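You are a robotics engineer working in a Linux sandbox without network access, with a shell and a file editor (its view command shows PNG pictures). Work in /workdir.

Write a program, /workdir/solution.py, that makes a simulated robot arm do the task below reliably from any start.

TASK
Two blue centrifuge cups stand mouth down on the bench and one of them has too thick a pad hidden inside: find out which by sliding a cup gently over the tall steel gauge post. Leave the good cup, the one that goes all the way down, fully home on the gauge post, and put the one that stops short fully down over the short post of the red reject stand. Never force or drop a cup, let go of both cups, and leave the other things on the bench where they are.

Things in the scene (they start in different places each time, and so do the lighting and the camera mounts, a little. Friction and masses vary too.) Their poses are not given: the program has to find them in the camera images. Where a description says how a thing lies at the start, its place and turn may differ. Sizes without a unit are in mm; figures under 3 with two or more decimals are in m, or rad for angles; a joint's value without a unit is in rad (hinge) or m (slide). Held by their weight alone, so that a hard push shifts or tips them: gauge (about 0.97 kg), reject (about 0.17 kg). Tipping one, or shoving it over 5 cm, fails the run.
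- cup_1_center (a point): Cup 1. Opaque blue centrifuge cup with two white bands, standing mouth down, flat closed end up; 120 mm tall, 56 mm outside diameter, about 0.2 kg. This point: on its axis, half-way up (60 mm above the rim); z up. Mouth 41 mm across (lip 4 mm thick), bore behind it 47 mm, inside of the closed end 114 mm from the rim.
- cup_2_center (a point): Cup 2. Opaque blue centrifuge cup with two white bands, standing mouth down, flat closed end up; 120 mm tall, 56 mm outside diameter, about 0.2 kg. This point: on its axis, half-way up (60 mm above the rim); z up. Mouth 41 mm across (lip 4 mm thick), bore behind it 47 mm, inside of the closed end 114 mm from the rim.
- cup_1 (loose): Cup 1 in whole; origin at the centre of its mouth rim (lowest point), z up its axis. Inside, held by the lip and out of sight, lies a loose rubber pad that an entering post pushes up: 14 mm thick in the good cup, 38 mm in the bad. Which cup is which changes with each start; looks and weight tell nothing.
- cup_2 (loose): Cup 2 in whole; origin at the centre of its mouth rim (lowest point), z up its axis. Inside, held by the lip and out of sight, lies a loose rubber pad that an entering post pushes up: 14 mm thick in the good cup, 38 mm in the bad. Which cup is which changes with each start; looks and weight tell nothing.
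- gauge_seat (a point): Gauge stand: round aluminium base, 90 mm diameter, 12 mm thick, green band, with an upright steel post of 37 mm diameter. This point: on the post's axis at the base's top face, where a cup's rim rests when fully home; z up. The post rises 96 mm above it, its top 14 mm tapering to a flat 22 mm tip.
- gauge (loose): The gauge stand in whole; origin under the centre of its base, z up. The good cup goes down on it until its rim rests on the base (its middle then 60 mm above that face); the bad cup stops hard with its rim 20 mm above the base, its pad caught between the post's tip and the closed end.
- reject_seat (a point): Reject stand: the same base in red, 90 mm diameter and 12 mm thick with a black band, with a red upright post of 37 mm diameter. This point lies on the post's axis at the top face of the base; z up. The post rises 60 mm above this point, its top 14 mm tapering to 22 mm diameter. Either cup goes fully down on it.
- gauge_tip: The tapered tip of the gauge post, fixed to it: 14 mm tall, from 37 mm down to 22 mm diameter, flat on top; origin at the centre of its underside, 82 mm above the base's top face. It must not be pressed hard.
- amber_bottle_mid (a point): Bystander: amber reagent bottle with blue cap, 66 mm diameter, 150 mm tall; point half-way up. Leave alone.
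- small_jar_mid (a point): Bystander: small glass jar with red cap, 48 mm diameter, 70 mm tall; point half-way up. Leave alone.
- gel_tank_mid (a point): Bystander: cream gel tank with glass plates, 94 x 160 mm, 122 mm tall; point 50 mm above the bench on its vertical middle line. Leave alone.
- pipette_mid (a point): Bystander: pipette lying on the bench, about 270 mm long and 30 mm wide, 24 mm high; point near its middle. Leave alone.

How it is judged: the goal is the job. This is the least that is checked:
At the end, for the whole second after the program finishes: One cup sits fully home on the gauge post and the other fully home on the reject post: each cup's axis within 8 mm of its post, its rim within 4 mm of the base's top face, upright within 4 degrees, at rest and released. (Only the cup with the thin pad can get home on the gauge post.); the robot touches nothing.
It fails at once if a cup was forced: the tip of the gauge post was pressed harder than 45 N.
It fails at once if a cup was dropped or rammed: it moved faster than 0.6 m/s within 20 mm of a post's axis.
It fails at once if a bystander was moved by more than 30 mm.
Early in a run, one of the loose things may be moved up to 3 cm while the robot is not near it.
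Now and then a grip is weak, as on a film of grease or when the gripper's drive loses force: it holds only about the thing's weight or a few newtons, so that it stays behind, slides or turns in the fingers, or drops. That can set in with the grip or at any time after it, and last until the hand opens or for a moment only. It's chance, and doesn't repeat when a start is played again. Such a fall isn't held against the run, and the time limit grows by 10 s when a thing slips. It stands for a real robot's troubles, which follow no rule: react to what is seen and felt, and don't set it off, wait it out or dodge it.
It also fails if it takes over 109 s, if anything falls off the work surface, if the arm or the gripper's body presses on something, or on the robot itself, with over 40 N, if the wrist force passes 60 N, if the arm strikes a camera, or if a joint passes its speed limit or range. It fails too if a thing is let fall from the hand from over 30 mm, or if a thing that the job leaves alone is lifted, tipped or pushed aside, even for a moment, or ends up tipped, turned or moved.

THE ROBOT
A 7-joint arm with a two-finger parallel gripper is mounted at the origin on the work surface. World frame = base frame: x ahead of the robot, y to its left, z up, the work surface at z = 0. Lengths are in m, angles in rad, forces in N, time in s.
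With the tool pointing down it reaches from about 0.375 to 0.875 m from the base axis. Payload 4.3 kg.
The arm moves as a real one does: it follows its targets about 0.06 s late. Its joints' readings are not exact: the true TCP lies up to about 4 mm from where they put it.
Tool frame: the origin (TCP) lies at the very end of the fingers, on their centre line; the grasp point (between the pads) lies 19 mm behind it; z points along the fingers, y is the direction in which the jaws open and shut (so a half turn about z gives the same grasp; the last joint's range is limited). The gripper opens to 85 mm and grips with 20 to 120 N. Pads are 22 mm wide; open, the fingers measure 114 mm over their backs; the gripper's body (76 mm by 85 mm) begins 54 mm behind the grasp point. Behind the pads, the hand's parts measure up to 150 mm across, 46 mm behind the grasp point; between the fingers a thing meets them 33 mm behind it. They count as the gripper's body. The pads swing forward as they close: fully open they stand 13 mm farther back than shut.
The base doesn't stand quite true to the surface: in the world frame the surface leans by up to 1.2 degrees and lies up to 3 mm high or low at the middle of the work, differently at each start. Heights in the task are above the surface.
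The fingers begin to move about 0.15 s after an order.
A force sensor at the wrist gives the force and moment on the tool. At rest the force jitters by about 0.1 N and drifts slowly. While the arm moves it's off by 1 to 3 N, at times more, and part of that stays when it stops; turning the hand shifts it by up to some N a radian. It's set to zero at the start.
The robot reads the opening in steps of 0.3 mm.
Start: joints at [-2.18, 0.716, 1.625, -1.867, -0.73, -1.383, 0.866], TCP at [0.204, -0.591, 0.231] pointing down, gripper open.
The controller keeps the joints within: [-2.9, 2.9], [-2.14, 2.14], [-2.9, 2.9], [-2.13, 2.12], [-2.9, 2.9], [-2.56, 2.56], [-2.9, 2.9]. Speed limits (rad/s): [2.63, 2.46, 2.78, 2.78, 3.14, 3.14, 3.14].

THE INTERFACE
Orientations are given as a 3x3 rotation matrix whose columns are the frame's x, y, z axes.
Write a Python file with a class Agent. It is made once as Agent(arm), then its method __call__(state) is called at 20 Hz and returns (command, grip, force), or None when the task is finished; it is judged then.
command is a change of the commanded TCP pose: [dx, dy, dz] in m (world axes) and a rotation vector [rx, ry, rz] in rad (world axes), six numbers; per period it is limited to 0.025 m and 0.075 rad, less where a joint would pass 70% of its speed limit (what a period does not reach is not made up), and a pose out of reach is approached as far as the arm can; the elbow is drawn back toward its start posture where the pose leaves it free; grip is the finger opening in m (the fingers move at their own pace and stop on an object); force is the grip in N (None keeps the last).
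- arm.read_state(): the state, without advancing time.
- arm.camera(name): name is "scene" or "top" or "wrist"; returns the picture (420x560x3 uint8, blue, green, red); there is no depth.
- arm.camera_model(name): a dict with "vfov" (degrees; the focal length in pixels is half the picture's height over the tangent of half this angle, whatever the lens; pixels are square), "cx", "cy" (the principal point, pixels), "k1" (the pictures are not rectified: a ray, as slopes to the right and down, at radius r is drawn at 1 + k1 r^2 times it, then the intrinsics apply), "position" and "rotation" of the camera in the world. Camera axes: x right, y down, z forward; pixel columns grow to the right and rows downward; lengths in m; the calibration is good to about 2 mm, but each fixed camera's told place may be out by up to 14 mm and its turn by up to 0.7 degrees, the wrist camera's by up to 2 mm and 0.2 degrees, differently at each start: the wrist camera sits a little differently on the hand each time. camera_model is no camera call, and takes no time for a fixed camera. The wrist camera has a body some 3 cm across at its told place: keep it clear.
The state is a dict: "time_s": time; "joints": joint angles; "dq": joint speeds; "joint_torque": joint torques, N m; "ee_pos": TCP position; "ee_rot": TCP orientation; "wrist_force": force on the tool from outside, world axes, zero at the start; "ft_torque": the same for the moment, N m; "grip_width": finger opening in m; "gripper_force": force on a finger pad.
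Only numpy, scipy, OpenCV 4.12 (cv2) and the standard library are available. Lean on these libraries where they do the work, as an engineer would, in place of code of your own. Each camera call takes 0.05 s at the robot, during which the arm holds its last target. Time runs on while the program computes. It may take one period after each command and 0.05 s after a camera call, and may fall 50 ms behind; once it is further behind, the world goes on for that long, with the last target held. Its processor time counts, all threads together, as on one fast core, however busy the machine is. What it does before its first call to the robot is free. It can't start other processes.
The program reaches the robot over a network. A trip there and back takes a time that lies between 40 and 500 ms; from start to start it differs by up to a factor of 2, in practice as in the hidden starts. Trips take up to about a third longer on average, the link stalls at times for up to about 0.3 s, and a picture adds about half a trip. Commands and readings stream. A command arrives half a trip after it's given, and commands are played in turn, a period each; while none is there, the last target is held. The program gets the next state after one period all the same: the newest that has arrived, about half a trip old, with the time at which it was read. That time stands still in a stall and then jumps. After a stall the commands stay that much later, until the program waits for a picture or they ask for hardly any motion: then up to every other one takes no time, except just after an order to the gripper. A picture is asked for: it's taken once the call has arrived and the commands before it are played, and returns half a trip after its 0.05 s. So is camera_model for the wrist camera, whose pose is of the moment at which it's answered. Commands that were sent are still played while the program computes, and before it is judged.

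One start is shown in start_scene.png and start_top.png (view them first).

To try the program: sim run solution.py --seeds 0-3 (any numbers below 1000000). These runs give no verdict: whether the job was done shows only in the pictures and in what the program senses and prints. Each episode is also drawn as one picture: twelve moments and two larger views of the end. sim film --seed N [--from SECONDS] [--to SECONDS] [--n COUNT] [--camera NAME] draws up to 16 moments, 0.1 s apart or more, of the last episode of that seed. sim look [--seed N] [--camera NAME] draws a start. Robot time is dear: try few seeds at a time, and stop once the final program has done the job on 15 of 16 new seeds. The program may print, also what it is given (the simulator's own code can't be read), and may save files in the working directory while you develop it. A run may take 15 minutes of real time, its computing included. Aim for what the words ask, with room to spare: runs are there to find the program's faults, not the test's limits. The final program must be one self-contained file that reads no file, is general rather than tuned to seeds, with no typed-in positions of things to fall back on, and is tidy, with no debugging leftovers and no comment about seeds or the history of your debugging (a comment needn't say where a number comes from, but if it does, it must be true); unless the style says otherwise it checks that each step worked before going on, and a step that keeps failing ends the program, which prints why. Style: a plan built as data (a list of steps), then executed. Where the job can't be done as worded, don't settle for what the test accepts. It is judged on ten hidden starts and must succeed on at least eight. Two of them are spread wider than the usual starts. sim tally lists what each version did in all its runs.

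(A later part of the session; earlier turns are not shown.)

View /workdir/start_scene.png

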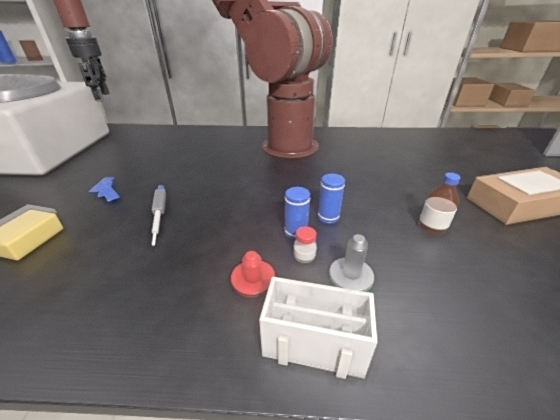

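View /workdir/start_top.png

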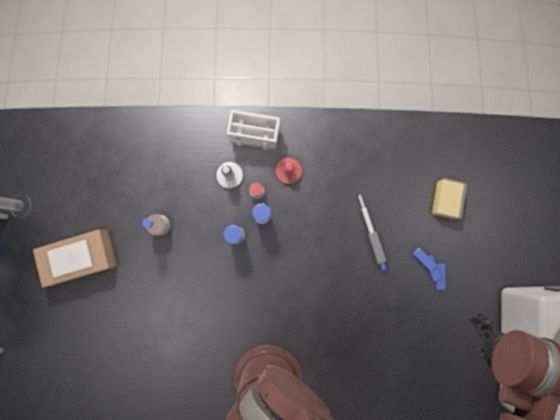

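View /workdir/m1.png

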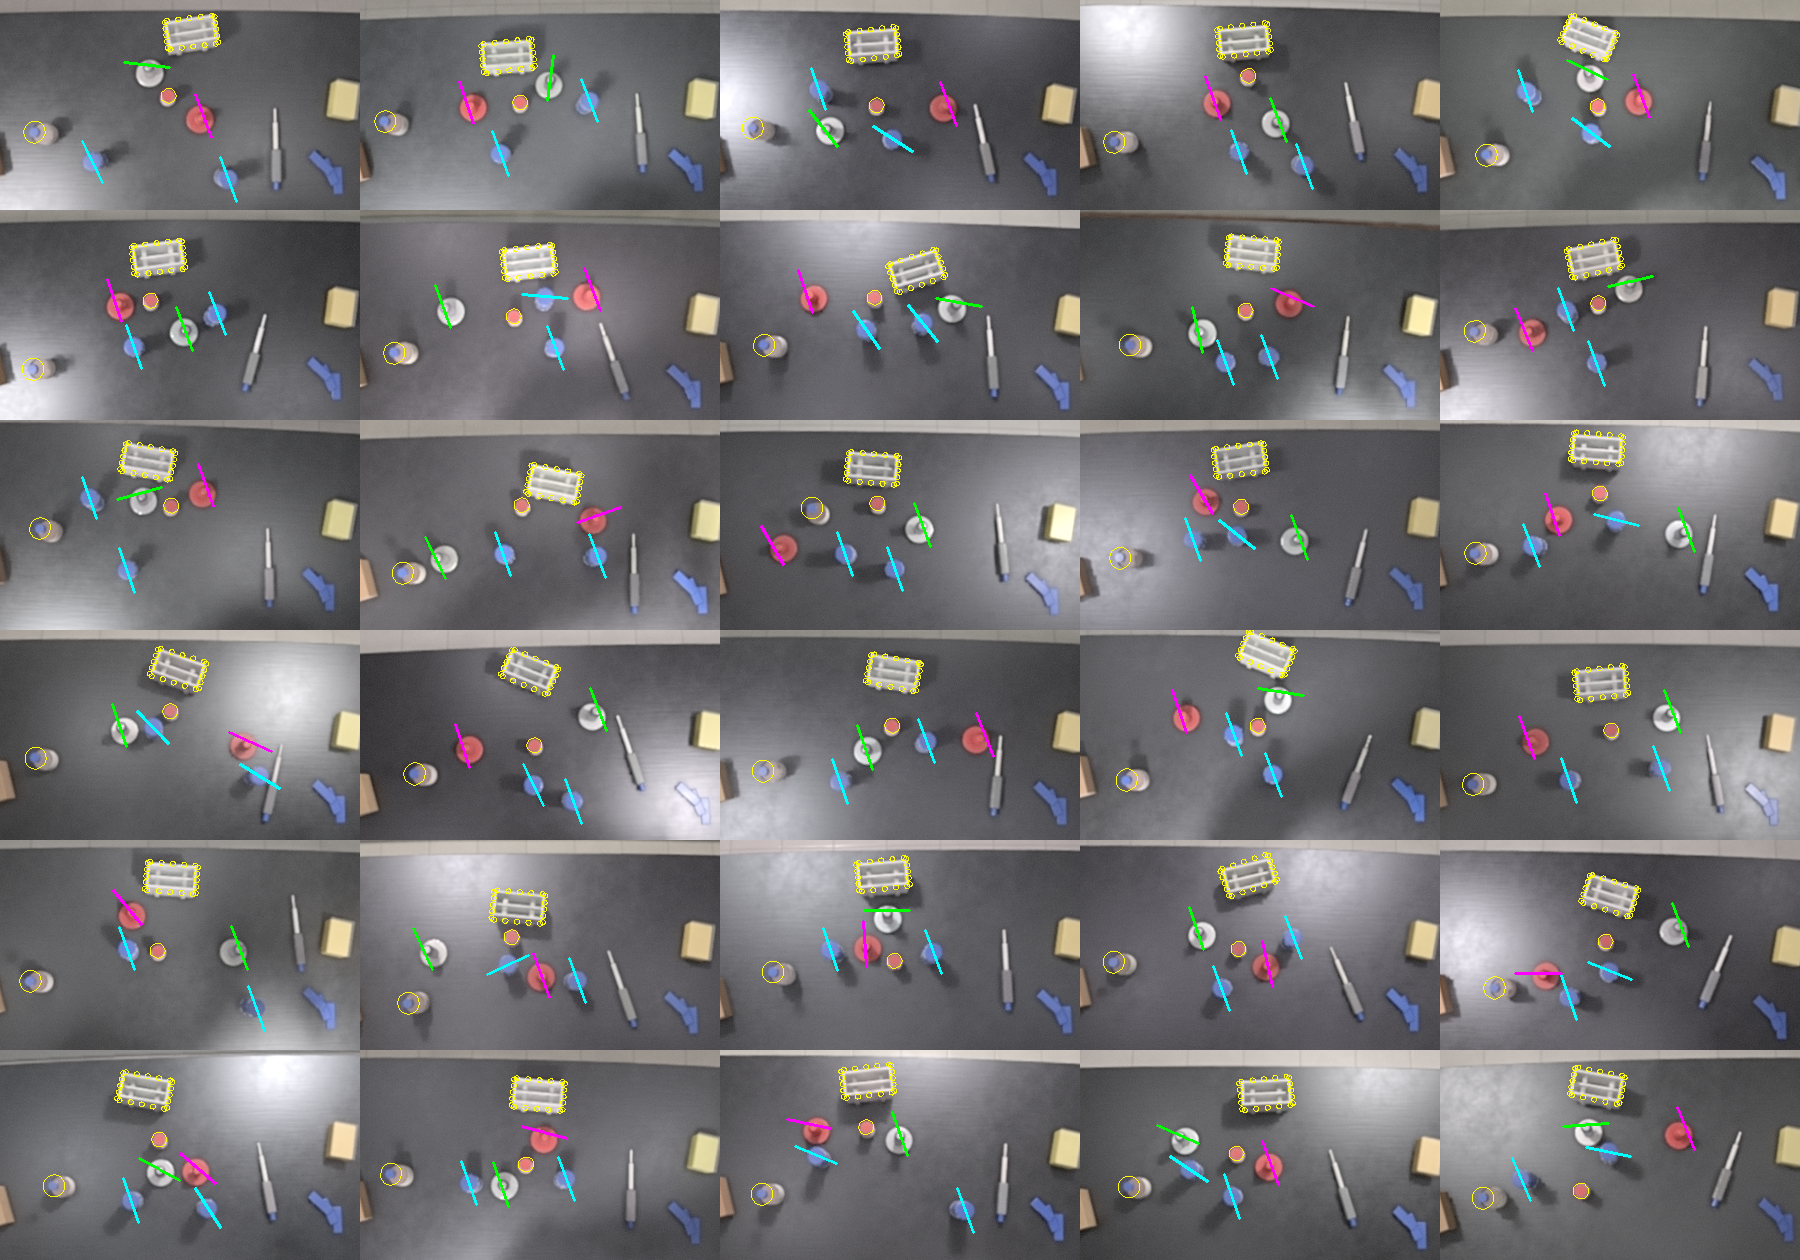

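```bash
cd /workdir; cat > dev/go.sh <<'E'
#!/bin/bash
cd /workdir; cat solution.py dev/wrap.py $2 > logged.py; sim run logged.py --seeds $1
E
chmod +x dev/go.sh; dev/go.sh 0-1
```

```text
seed 0: ran (67.06 s, 0.12 s of it while the program computed)
  peaks (forces smoothed over 0.04 s; joint_speed as a share of its limit): {'wrist_N': 32.37, 'joint_speed': 0.5}
  printed:
      0.0 survey      Fz   0.0..  0.0 Fxy  0.0 | 
      0.1 locate      Fz  -1.1..  0.6 Fxy  2.4 | [ 366.4 -204.9   -1.9][-0.2 -0.4]q0.89
    /workdir/dev/runs/8115190681.pkl
      4.2 grasp       Fz  -0.9..  0.8 Fxy  1.3 | hand[-1.  -0.  82.1][0.1 0.2]q0.77
      6.7 try_weight  Fz  -2.8.. 17.9 Fxy  3.2 | hand[-0.8 -0.3 82.1][0.  0.3]q0.75
      7.7 lift        Fz  -3.4.. -1.6 Fxy  1.4 | 
      9.4 carry       Fz  -3.7.. -1.1 Fxy  2.0 | hand[-0.4 -0.2 81.7][0. 0.]q0.64 [726.2  47.5  15. ][-0.1 -0.5]q1.00
     13.6 slide_on    Fz  -3.2.. -1.1 Fxy  1.9 | hand[-0.4 -0.4 81.9][-0.1  0.2]q0.64
     16.3 gauge_depth Fz  -2.5..  2.0 Fxy  2.2 | TOUCH=True gau err=-1.4 hand[-0.4 -0.4 81.7][-0.   0.2]q0.68
     21.4 lift        Fz  -3.0..  3.9 Fxy  2.3 | 
     23.0 carry       Fz  -3.7.. -1.3 Fxy  2.4 | hand[-0.9 -0.2 81.9][0.2 0.1]q0.75 [ 557.3 -134.8   11.4][ 0.1 -0.4]q0.98
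     26.3 slide_on    Fz  -3.0.. -1.3 Fxy  2.4 | hand[-1.1 -0.3 82. ][0.3 0.2]q0.71
     29.2 seat        Fz  -2.4..  1.1 Fxy  1.3 | TOUCH=True rej err=-0.2
     33.3 let_go      Fz  -0.3.. 32.3 Fxy  6.3 | 
     33.9 locate      Fz  -1.1..  1.0 Fxy  1.4 | [ 556.9 -135.7   10.5][-0.  -0.4]q1.00
     33.9 inspect     Fz  -1.1..  1.0 Fxy  1.4 | [ 556.9 -135.7   10.5][-0.  -0.4]q1.00
     36.4 locate      Fz  -0.9..  0.8 Fxy  2.0 | [419.7 202.1   2.6][-0.2 -0.5]q0.95
     41.5 grasp       Fz  -0.4..  0.6 Fxy  1.5 | hand[-0.8 -0.3 81.2][0.4 0.1]q0.70
     44.1 try_weight  Fz  -2.5.. 17.2 Fxy  3.9 | hand[-0.6 -0.3 81.3][0.3 0.1]q0.70
     45.1 lift        Fz  -3.3.. -1.2 Fxy  1.5 | 
     46.8 carry       Fz  -3.0.. -1.0 Fxy  2.2 | hand[-0.3 -0.4 81.3][0.1 0.1]q0.66 [724.5  48.6  15. ][-0.1 -0.5]q1.00
     50.3 slide_on    Fz  -3.2.. -1.1 Fxy  2.5 | hand[-0.4 -0.5 81.4][0.1 0.2]q0.60
     53.2 gauge_depth Fz  -2.3.. -0.7 Fxy  2.0 | TOUCH=False gau err=-3.1 hand[-0.3 -0.4 81.4][0.  0.1]q0.66
     59.0 seat        Fz  -2.0..  5.5 Fxy  1.3 | TOUCH=True gau err=-0.9
     62.6 let_go      Fz  -0.0..  9.2 Fxy  3.5 | 
     63.1 locate      Fz  -1.2..  1.5 Fxy  1.5 | [724.4  48.1  13.4][-0.1 -0.4]q0.86
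     63.1 inspect     Fz  -1.2..  1.5 Fxy  1.5 | [724.4  48.1  13.4][-0.1 -0.4]q0.86
    Done: the good cup is home on the gauge and the bad cup on the reject stand.
seed 1: ran (63.14 s, 2.11 s of it while the program computed)
  peaks (forces smoothed over 0.04 s; joint_speed as a share of its limit): {'wrist_N': 11.08, 'joint_speed': 0.53}
  printed:
      0.0 survey      Fz   0.0..  0.0 Fxy  0.0 | 
      0.1 locate      Fz  -0.9..  1.2 Fxy  2.9 | [ 610.1 -213.7   -2.4][0.8 0.1]q0.78
      3.4 grasp       Fz  -0.6.. 10.7 Fxy  1.7 | hand[ 0.3 -1.9 81.5][-0.2  0. ]q0.61
    /workdir/dev/runs/8120830471.pkl
      5.8 try_weight  Fz  -2.2..  4.3 Fxy  1.2 | hand[ 0.3 -2.  81.5][-0.3  0. ]q0.62
      6.7 lift        Fz  -3.0.. -0.6 Fxy  1.4 | 
      8.4 carry       Fz  -2.5.. -0.9 Fxy  1.7 | hand[ 0.5 -2.2 81.9][-0.4  0.3]q0.53 hand[ 3.5 -3.6 73.6][-3.6  2. ]q0.29 hand[ 0.5 -2.2 81.9][-0.4  0.3]q0.53 hand[ 0.6 -2.2 81.9][-0.4  0.3]q0.53
     13.7 slide_on    Fz  -2.6.. -0.5 Fxy  1.1 | hand[ 0.5 -2.  81.9][-0.4  0.1]q0.57 hand[ 3.6 -3.8 73.1][-3.7  2.1]q0.31 hand[ 0.5 -2.  81.8][-0.4  0.1]q0.56 hand[ 0.5 -2.  81.9][-0.4  0.1]q0.57
     16.5 gauge_depth Fz  -1.9..  1.4 Fxy  3.4 | TOUCH=True gau err=0.9 hand[ 0.7 -2.1 81.7][-0.5  0.2]q0.61
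     20.4 lift        Fz  -3.6..  8.2 Fxy  2.9 | 
     22.0 carry       Fz  -2.8.. -0.8 Fxy  2.0 | hand[ 0.4 -2.3 81.5][-0.2  0.2]q0.52 hand[ 4.3 -3.  70.5][-3.2  1.3]q0.26 hand[ 0.3 -2.2 81.5][-0.1  0.2]q0.52 hand[ 0.3 -2.2 81.5][-0.1  0.1]q0.52
     25.5 slide_on    Fz  -2.7.. -0.8 Fxy  1.3 | hand[ 0.3 -2.  81.7][-0.2  0.1]q0.57 hand[ 3.3 -3.9 73.9][-3.5  2. ]q0.30 hand[ 0.4 -2.  81.6][-0.2  0.1]q0.57 hand[ 0.3 -2.1 81.6][-0.2  0.1]q0.57
     28.8 seat        Fz  -2.0..  1.5 Fxy  1.0 | TOUCH=True rej err=0.4
     32.7 let_go      Fz   0.0.. 11.1 Fxy  3.3 | 
     33.1 locate      Fz  -0.7..  0.8 Fxy  1.1 | [613.3 169.8   8.7][0.7 0.1]q0.97
     33.1 inspect     Fz  -0.7..  0.8 Fxy  1.1 | [613.3 169.8   8.7][0.7 0.1]q0.97
     35.5 locate      Fz  -0.9..  1.2 Fxy  1.8 | [450.7  72.5  -0.3][ 0.9 -0.1]q0.73
     38.5 grasp       Fz  -0.5..  1.0 Fxy  1.3 | hand[ 0.1 -1.9 82.3][-0.2  0.1]q0.61
     40.8 try_weight  Fz  -2.5.. 11.8 Fxy  1.7 | hand[ 0.1 -1.8 82.2][-0.3  0. ]q0.57 hand[ 3.6 -2.8 72.9][-3.6  1.2]q0.30 hand[ 0.1 -1.9 82.2][-0.3  0. ]q0.58 hand[ 0.1 -1.9 82.3][-0.3  0.1]q0.57
     41.7 lift        Fz  -3.0.. -1.0 Fxy  1.2 | 
     43.7 carry       Fz  -3.5.. -1.3 Fxy  1.8 | hand[ 0.4 -2.1 82.2][-0.5  0.2]q0.50 hand[-0.8 -2.4 89.8][-1.8  1.9]q0.33 hand[ 0.4 -2.1 82.2][-0.5  0.2]q0.50 hand[ 0.4 -2.1 82.3][-0.5  0.2]q0.50
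     46.8 slide_on    Fz  -2.9.. -0.9 Fxy  1.3 | hand[ 0.4 -1.9 82.3][-0.5  0. ]q0.49 hand[ 0.2 -1.9 85.9][-2.1  1.2]q0.27 hand[ 0.4 -1.9 82.3][-0.5  0. ]q0.48 hand[ 0.4 -1.8 82.3][-0.5  0. ]q0.49
     49.8 gauge_depth Fz  -2.2.. -0.6 Fxy  2.5 | TOUCH=False gau err=-3.0 hand[ 0.5 -2.1 82.4][-0.6  0.2]q0.57 hand[ 0.4 -2.2 85.4][-2.1  1.2]q0.33 hand[ 0.5 -2.1 82.4][-0.6  0.2]q0.57
     55.7 seat        Fz  -2.3..  1.0 Fxy  2.3 | TOUCH=True gau err=0.5
     58.7 let_go      Fz  -2.1..  8.6 Fxy  2.6 | 
     59.1 locate      Fz  -0.7..  0.8 Fxy  1.0 | [ 676.7 -108.2    7.6][0.8 0.2]q0.64
     59.1 inspect     Fz  -0.7..  0.8 Fxy  1.0 | [ 676.7 -108.2    7.6][0.8 0.2]q0.64
    Done: the good cup is home on the gauge and the bad cup on the reject stand.
seed 0 drawn, picture: /workdir/pics/film_7_0.png
seed 1 drawn, picture: /workdir/pics/film_7_1.png
2 run
```

View /workdir/pics/film_7_0.png

```bash
cd /workdir/dev; cat > tr.py <<'E'
import pickle,sys,numpy as np
np.set_printoptions(precision=1,suppress=True,linewidth=170)
L=pickle.load(open(f'runs/{sys.argv[1]}.pkl','rb')); a=list(map(float,sys.argv[2:]))
for t0,t1 in zip(a[::2],a[1::2]):
  for st,tg,n in L['states']:
    if t0<=st['time_s']<=t1: print(f"{st['time_s']:.2f} {n[:8]:8s} cmd{tg[2]*1000:.2f} z{st['ee_pos'][2]*1000:.2f}",(st['ee_pos'][:2]-tg[:2])*1000,st['wrist_force'],f"w{st['grip_width']*1000:.1f} g{st['gripper_force']:.1f}")
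  print()
E
python3 tr.py 8115190681 5.7 7.6 20.4 22.2 32.7 34.2; python3 tr.py 8120830471 19.6 21 32.2 33.2
```

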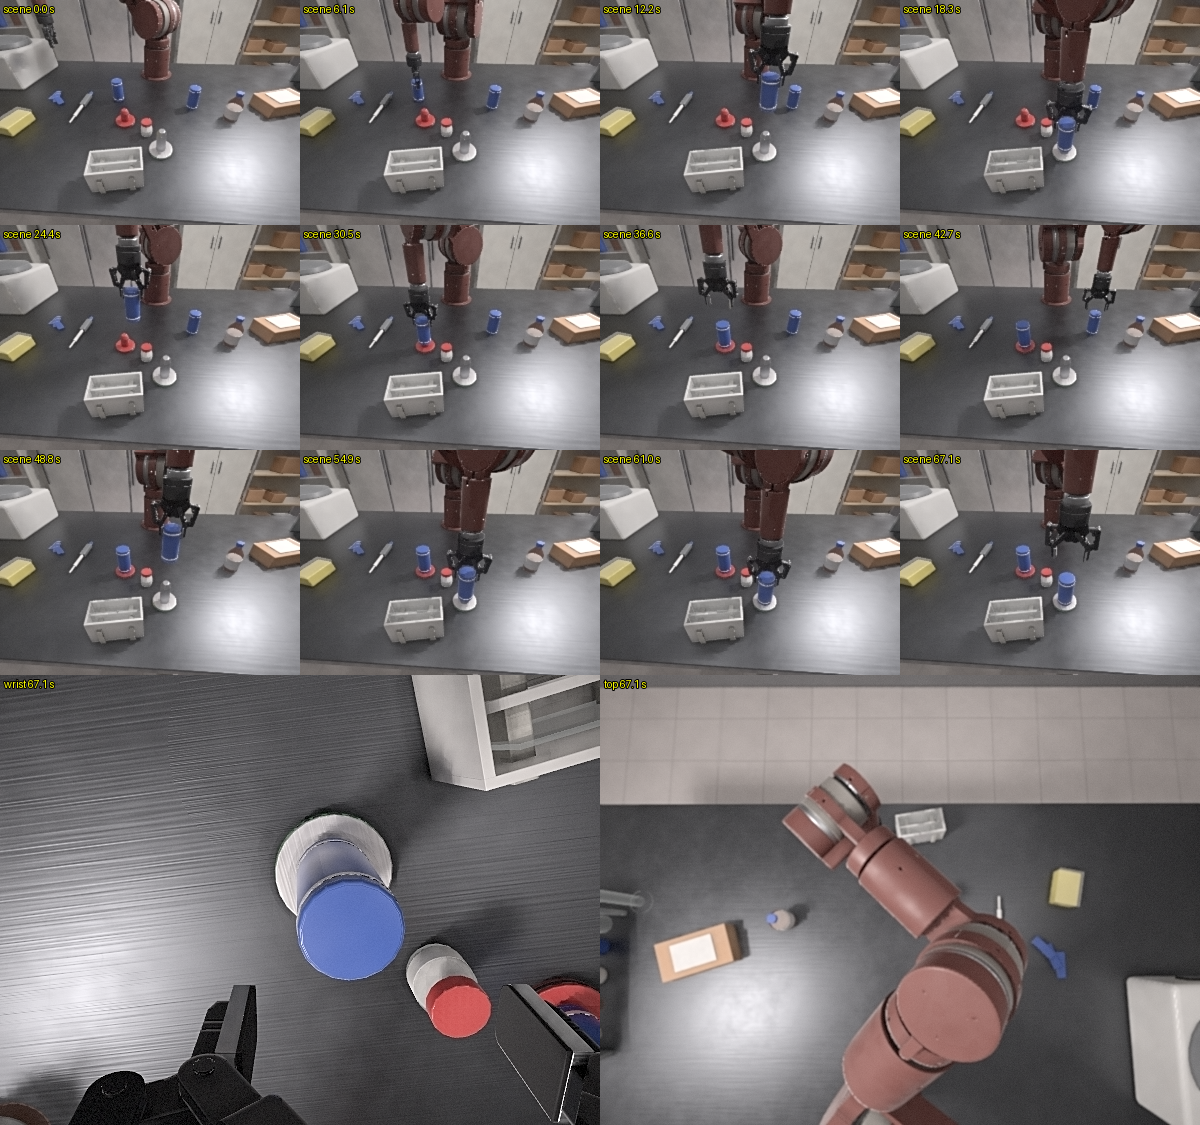

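```text
5.71 grasp    cmd80.06 z88.74 [-0.9 -0.2] [ 0.4 -0.5  0.1] w79.9 g0.0
5.76 grasp    cmd80.06 z85.00 [-1.1  0.1] [ 0.  -0.  -0.3] w79.9 g0.0
5.81 grasp    cmd80.06 z82.13 [-1.3  0.4] [-0.   0.7 -0.5] w79.9 g0.0
5.85 grasp    cmd80.06 z80.53 [-1.2  0.4] [-0.1  0.3 -0.7] w79.9 g0.0
5.90 grasp    cmd80.06 z79.51 [-0.8  0.4] [-0.  -0.1 -0.2] w79.9 g0.0
5.96 grasp    cmd80.06 z79.34 [-0.2  0.2] [ 0.2  0.  -0.1] w79.9 g0.0
6.01 grasp    cmd80.06 z79.37 [-0.1  0.2] [-0.1  0.2 -0. ] w79.9 g0.0
6.06 grasp    cmd80.06 z79.46 [-0.   0.1] [ 0.   0.1 -0.2] w79.9 g0.0
6.10 grasp    cmd80.06 z79.60 [-0.   0.1] [ 0.   0.5 -0.1] w79.9 g0.0
6.16 grasp    cmd80.06 z79.93 [0.3 0.1] [-0.1  0.3 -0.2] w74.2 g0.0
6.21 grasp    cmd80.06 z80.17 [ 0.4 -0. ] [-0.   0.  -0.3] w67.4 g0.0
6.26 grasp    cmd80.06 z80.35 [ 0.5 -0. ] [-0.   0.1 -0.3] w60.3 g0.0
6.31 try_weig cmd80.11 z80.53 [ 0.6 -0.1] [-2.4  2.2 17.9] w56.1 g22.6
6.71 try_weig cmd80.33 z80.65 [ 0.7 -0.1] [-1.6  0.7  4.5] w56.1 g25.5
6.76 try_weig cmd80.88 z80.66 [ 0.7 -0.1] [-0.6  1.2  4.4] w56.1 g25.6
6.81 try_weig cmd81.88 z80.70 [ 0.6 -0.3] [0.6 1.  2.8] w56.1 g25.9
6.86 try_weig cmd83.33 z80.69 [ 0.6 -0.3] [0.2 0.8 1.3] w56.1 g26.2
6.90 try_weig cmd85.06 z80.72 [ 0.6 -0.3] [0.2 0.5 0.9] w56.1 g26.3
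6.96 try_weig cmd86.79 z80.69 [ 0.5 -0.4] [0.3 0.8 0.2] w56.1 g26.4
7.01 try_weig cmd88.24 z80.71 [ 0.5 -0.3] [-0.2  0.2 -2.5] w56.1 g27.0
7.06 try_weig cmd89.24 z80.99 [ 0.7 -0.5] [-0.1  0.4 -2.6] w56.1 g27.0
7.11 try_weig cmd89.79 z81.58 [ 0.9 -0.7] [-0.1  0.5 -2.6] w56.1 g27.0
7.16 try_weig cmd90.01 z82.72 [ 0.8 -0.8] [ 0.2  0.5 -2.1] w56.1 g27.0
7.21 try_weig cmd90.06 z84.49 [ 0.1 -0.5] [-0.4  0.4 -2.8] w56.1 g27.0
7.26 try_weig cmd90.06 z86.59 [-0.2 -0.2] [-0.4  0.5 -2.8] w56.1 g27.0
7.30 lift     cmd90.17 z88.37 [ 0.1 -0.1] [-0.2 -0.  -2.6] w56.1 g27.0

20.41 gauge_de cmd115.59 z116.55 [ 0.1 -0.2] [-0.7  0.3 -1.8] w56.1 g27.2
20.46 gauge_de cmd115.49 z116.51 [ 0.1 -0.2] [-0.4  0.  -1.9] w56.1 g27.2
20.51 gauge_de cmd115.39 z116.42 [ 0.2 -0.2] [-0.2  0.1 -2. ] w56.1 g27.2
20.56 gauge_de cmd115.29 z116.29 [ 0.1 -0.2] [-0.2 -0.1 -1.9] w56.1 g27.2
20.61 gauge_de cmd115.20 z116.20 [ 0.1 -0.1] [-0.2  0.  -1.8] w56.1 g27.2
20.66 gauge_de cmd115.10 z116.08 [ 0.1 -0.2] [-0.3  0.  -2.2] w56.1 g27.2
20.70 gauge_de cmd115.00 z116.03 [ 0.2 -0.2] [-0.2  0.1 -2.1] w56.1 g27.2
20.76 gauge_de cmd114.90 z115.89 [ 0.1 -0.2] [-0. -0. -2.] w56.1 g27.2
20.80 gauge_de cmd114.80 z115.80 [ 0.1 -0.2] [-0.2 -0.  -1.9] w56.1 g27.2
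20.86 gauge_de cmd114.70 z115.73 [ 0.2 -0.2] [-0.2 -0.2 -1.8] w56.1 g27.2
20.91 gauge_de cmd114.60 z115.63 [ 0.2 -0.2] [-0.4  0.1 -2. ] w56.1 g27.2
20.96 gauge_de cmd114.50 z115.54 [ 0.2 -0.2] [ 0.4  0.1 -0.3] w56.1 g27.3
21.01 gauge_de cmd115.90 z115.50 [ 0.2 -0.2] [-0.8  0.1  2. ] w56.1 g27.4
21.06 lift     cmd116.02 z115.49 [ 0.3 -0.2] [-1.9 -1.   3.9] w56.1 g27.5
21.47 lift     cmd116.54 z115.72 [ 0.1 -0.2] [-0.7  0.1 -1.9] w56.1 g27.2
21.52 lift     cmd117.86 z115.72 [ 0.2 -0.3] [-0.4  0.4 -1.8] w56.1 g27.2
21.57 lift     cmd120.26 z115.72 [ 0.1 -0.3] [-0.4  0.2 -1.7] w56.1 g27.2
21.62 lift     cmd123.86 z115.73 [ 0.2 -0.2] [-0.5  0.3 -1.8] w56.1 g27.2
21.68 lift     cmd128.54 z115.73 [ 0.2 -0.2] [-0.6  0.  -1.9] w56.1 g27.2
21.73 lift     cmd134.01 z115.73 [ 0.2 -0.1] [-0.4  0.2 -1.6] w56.1 g27.2
21.77 lift     cmd139.90 z115.76 [ 0.1 -0.1] [-0.4  0.3 -2. ] w56.1 g27.2
21.82 lift     cmd145.90 z116.04 [-0.1 -0.2] [ 0.2  0.3 -2.2] w56.1 g27.2
21.88 lift     cmd151.90 z117.37 [-1.2 -0.2] [-0.3 -0.6 -2.7] w56.1 g27.2
21.93 lift     cmd157.90 z119.95 [-2.6  0.3] [ 1.3 -0.3 -2.6] w56.1 g27.1
21.98 lift     cmd163.90 z124.35 [-3.4  0.7] [ 0.4 -0.4 -2.9] w56.1 g27.2
22.02 lift     cmd169.90 z129.49 [-3.4  1. ] [-0.4  0.2 -3. ] w56.1 g27.2
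22.07 lift     cmd175.89 z136.83 [-2.6  1. ] [-0.3 -0.1 -1.5] w56.1 g27.2
22.12 lift     cmd181.89 z146.08 [-1.1  0.9] [-0.6 -0.4 -1.9] w56.1 g27.2
22.18 lift     cmd187.89 z153.82 [0.2 0.6] [-0.7  0.  -2. ] w56.1 g27.2

32.72 seat     cmd93.31 z94.35 [-0.2 -0.1] [-0.6 -0.1 -1.8] w56.1 g27.5
32.77 seat     cmd93.21 z94.23 [-0.2 -0. ] [-0.3 -0.2 -1.9] w56.1 g27.5
32.82 seat     cmd93.11 z94.17 [-0.1 -0.1] [-0.5 -0.1 -1.6] w56.1 g27.5
32.87 seat     cmd93.01 z94.07 [-0.2 -0.1] [-0.4 -0.1 -1.6] w56.1 g27.5
32.91 seat     cmd92.91 z93.98 [-0.2 -0.1] [-0.8 -0.1 -1.8] w56.1 g27.5
32.97 seat     cmd92.81 z93.89 [-0.1 -0.1] [-0.8 -0.3 -1.7] w56.1 g27.5
33.02 seat     cmd92.72 z93.76 [-0.2 -0.2] [-1.  -0.1 -1.7] w56.1 g27.5
33.07 seat     cmd92.62 z93.71 [-0.1 -0.1] [-0.7 -0.  -1.6] w56.1 g27.5
33.11 seat     cmd92.52 z93.65 [-0.  -0.2] [-0.9 -0.  -1.4] w56.1 g27.5
33.17 seat     cmd92.42 z93.48 [-0.1 -0.1] [-0.5 -0.1 -1.5] w56.1 g27.5
33.21 seat     cmd92.32 z93.44 [-0.1 -0.1] [-0.5  0.2 -1.6] w56.1 g27.5
33.26 seat     cmd93.76 z93.36 [-0.1 -0.2] [-0.8 -0.4  1.1] w56.1 g27.7
33.32 let_go   cmd93.76 z93.25 [-0.1 -0.2] [-1.6 -0.8  7.6] w56.1 g28.1
33.37 let_go   cmd93.76 z93.24 [ 0.  -0.2] [-2.4 -0.8 11.4] w56.1 g28.4
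33.42 let_go   cmd93.76 z93.21 [-0.  -0.3] [-3.1 -0.9 15.1] w56.1 g28.7
33.47 let_go   cmd93.76 z93.21 [ 0.1 -0.3] [-4.1 -1.  19.5] w56.1 g29.0
33.51 let_go   cmd93.76 z93.16 [ 0.1 -0.2] [-4.6 -0.6 22.9] w56.1 g29.2
33.56 let_go   cmd93.76 z93.12 [ 0.1 -0.3] [-5.2 -0.9 27.3] w56.1 g29.5
33.62 let_go   cmd93.76 z93.09 [ 0.1 -0.3] [-6.2 -0.9 31.9] w56.1 g29.9
33.67 let_go   cmd93.76 z93.08 [ 0.1 -0.3] [-6.1 -1.  32.3] w56.1 g29.9
33.72 let_go   cmd93.76 z93.08 [ 0.1 -0.3] [-6.  -0.8 32.1] w56.1 g29.9
33.77 let_go   cmd93.76 z93.07 [ 0.1 -0.3] [-6.2 -0.8 32. ] w56.1 g29.9
33.81 let_go   cmd93.76 z92.99 [ 0.  -0.3] [-0.9  0.3 -0.3] w58.5 g0.0
33.87 let_go   cmd93.76 z93.01 [ 0.1 -0.3] [-0.7 -0.2  0.3] w66.5 g0.0
33.92 locate   cmd93.76 z93.00 [ 0.1 -0.2] [-0.7 -0.4  0.3] w73.7 g0.0
33.97 locate   cmd93.87 z93.03 [ 0.1 -0.2] [-0.9 -0.2  0.4] w79.3 g0.0
34.02 locate   cmd94.40 z93.02 [ 0.1 -0.2] [-0.8  0.   0.2] w79.9 g0.0
34.07 locate   cmd95.72 z93.01 [ 0.1 -0.3] [-0.8 -0.2 -0. ] w79.9 g0.0
34.12 locate   cmd98.12 z93.01 [-0.  -0.1] [-0.5 -0.1  0.4] w79.9 g0.0
34.17 locate   cmd101.72 z92.95 [-0.2  0.1] [-0.7 -0.2  0.1] w79.9 g0.0

19.62 gauge_de cmd110.26 z111.31 [ 0.3 -0.1] [-0.1 -0.4 -1.5] w56.1 g27.1
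19.68 gauge_de cmd110.16 z111.26 [ 0.3 -0.1] [-0.2 -0.1 -1.3] w56.1 g27.1
19.73 gauge_de cmd110.06 z111.13 [ 0.2 -0.2] [-0.2  0.  -1.5] w56.1 g27.1
19.78 gauge_de cmd109.96 z110.94 [ 0.2 -0.3] [-0.1 -0.5 -1.3] w56.1 g27.1
19.82 gauge_de cmd109.86 z110.79 [ 0.3 -0.3] [ 0.  -0.3 -1.5] w56.1 g27.1
19.88 gauge_de cmd109.76 z110.67 [ 0.4 -0.3] [ 0.1 -0.2 -1.6] w56.1 g27.1
19.93 gauge_de cmd109.66 z110.54 [ 0.3 -0.3] [-0.1 -0.3 -1.4] w56.1 g27.1
19.98 gauge_de cmd109.57 z110.34 [ 0.1 -0.3] [-0.2 -0.1 -1.4] w56.1 g27.1
20.02 gauge_de cmd109.47 z110.23 [ 0.  -0.2] [-0.1 -0.  -1.7] w56.1 g27.1
20.07 gauge_de cmd110.55 z110.15 [-0.  -0.3] [ 0.5 -1.3  1.4] w56.1 g27.3
20.13 lift     cmd110.66 z110.09 [ 0.  -0.3] [-1.4 -0.4  3.7] w56.1 g27.4
20.43 lift     cmd111.19 z110.08 [ 0.  -0.3] [-1.6 -0.6  8.1] w56.1 g27.7
20.48 lift     cmd112.51 z110.02 [-0.  -0.3] [-1.6 -0.4  8.1] w56.1 g27.7
20.53 lift     cmd114.90 z110.04 [-0.  -0.3] [-1.6 -0.8  8.1] w56.1 g27.7
20.58 lift     cmd118.50 z110.07 [-0.  -0.3] [-1.8 -0.6  8.2] w56.1 g27.7
20.62 lift     cmd123.19 z110.08 [-0.1 -0.4] [-1.5 -0.7  7.9] w56.1 g27.7
20.68 lift     cmd128.66 z110.07 [-0.1 -0.5] [-1.4 -0.6  8.2] w56.1 g27.7
20.73 lift     cmd134.54 z110.12 [-0.2 -0.5] [-1.5 -0.2  1.9] w56.1 g27.4
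20.78 lift     cmd140.54 z111.04 [-0.6 -0.1] [ 0.7 -0.9 -2.2] w56.1 g27.1
20.83 lift     cmd146.54 z113.47 [-2.1  1.2] [ 2.5 -1.4 -3.6] w56.1 g27.1
20.88 lift     cmd152.54 z118.25 [-3.5  2.4] [-0.8 -1.  -3. ] w56.1 g27.3
20.93 lift     cmd158.54 z123.91 [-3.7  3.2] [ 0.3 -1.3 -2.5] w56.1 g27.3
20.98 lift     cmd164.54 z133.50 [-2.5  3.5] [-0.4 -0.6 -1.9] w56.1 g27.3

32.24 seat     cmd90.77 z91.70 [ 0.2 -0.2] [-0.1 -0.1 -1.3] w56.1 g27.7
32.30 seat     cmd90.67 z91.60 [ 0.3 -0.3] [-0.3  0.  -1.4] w56.1 g27.7
32.35 seat     cmd90.57 z91.52 [ 0.3 -0.4] [-0.2  0.2 -1.2] w56.1 g27.7
32.40 seat     cmd90.47 z91.43 [ 0.3 -0.4] [-0.1  0.1 -1.5] w56.1 g27.7
32.45 seat     cmd90.38 z91.32 [ 0.3 -0.5] [-0.3  0.1 -1.4] w56.1 g27.7
32.49 seat     cmd90.28 z91.28 [ 0.4 -0.5] [-0.3  0.4 -1.3] w56.1 g27.7
32.55 seat     cmd90.18 z91.10 [ 0.4 -0.2] [-0.4  0.2 -1.3] w56.1 g27.7
32.60 seat     cmd90.08 z90.95 [ 0.2 -0. ] [-0.2 -0.  -1.6] w56.1 g27.7
32.65 seat     cmd91.22 z90.82 [0.  0.1] [-0.   0.1  1.5] w56.1 g27.9
32.70 let_go   cmd91.22 z90.73 [-0.   0.1] [-1.3 -0.7  7.7] w56.1 g28.3
32.75 let_go   cmd91.22 z90.73 [0. 0.] [-2.7 -1.2  9.3] w56.1 g28.4
32.80 let_go   cmd91.22 z90.72 [0.1 0.1] [-2.9 -1.1 10.8] w56.1 g28.5
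32.84 let_go   cmd91.22 z90.71 [0.  0.1] [-3.1 -1.2 10.9] w56.1 g28.5
32.90 let_go   cmd91.22 z90.69 [0. 0.] [-2.9 -1.  10.8] w56.1 g28.5
32.95 let_go   cmd91.22 z90.70 [0.  0.1] [-3.1 -1.1 11.1] w56.1 g28.5
33.00 let_go   cmd91.22 z90.70 [0.  0.2] [-0.7 -0.2  0.2] w57.6 g0.0
33.04 let_go   cmd91.22 z90.67 [0.  0.1] [-0.3  0.1  0. ] w63.3 g0.0
33.10 locate   cmd91.22 z90.68 [0.  0.1] [-0.4  0.3  0.1] w71.3 g0.0
33.15 locate   cmd91.33 z90.69 [0.  0.1] [-0.2  0.   0.3] w78.1 g0.0
33.19 locate   cmd91.86 z90.68 [0.  0.1] [-0.2  0.2  0.1] w79.9 g0.0
```

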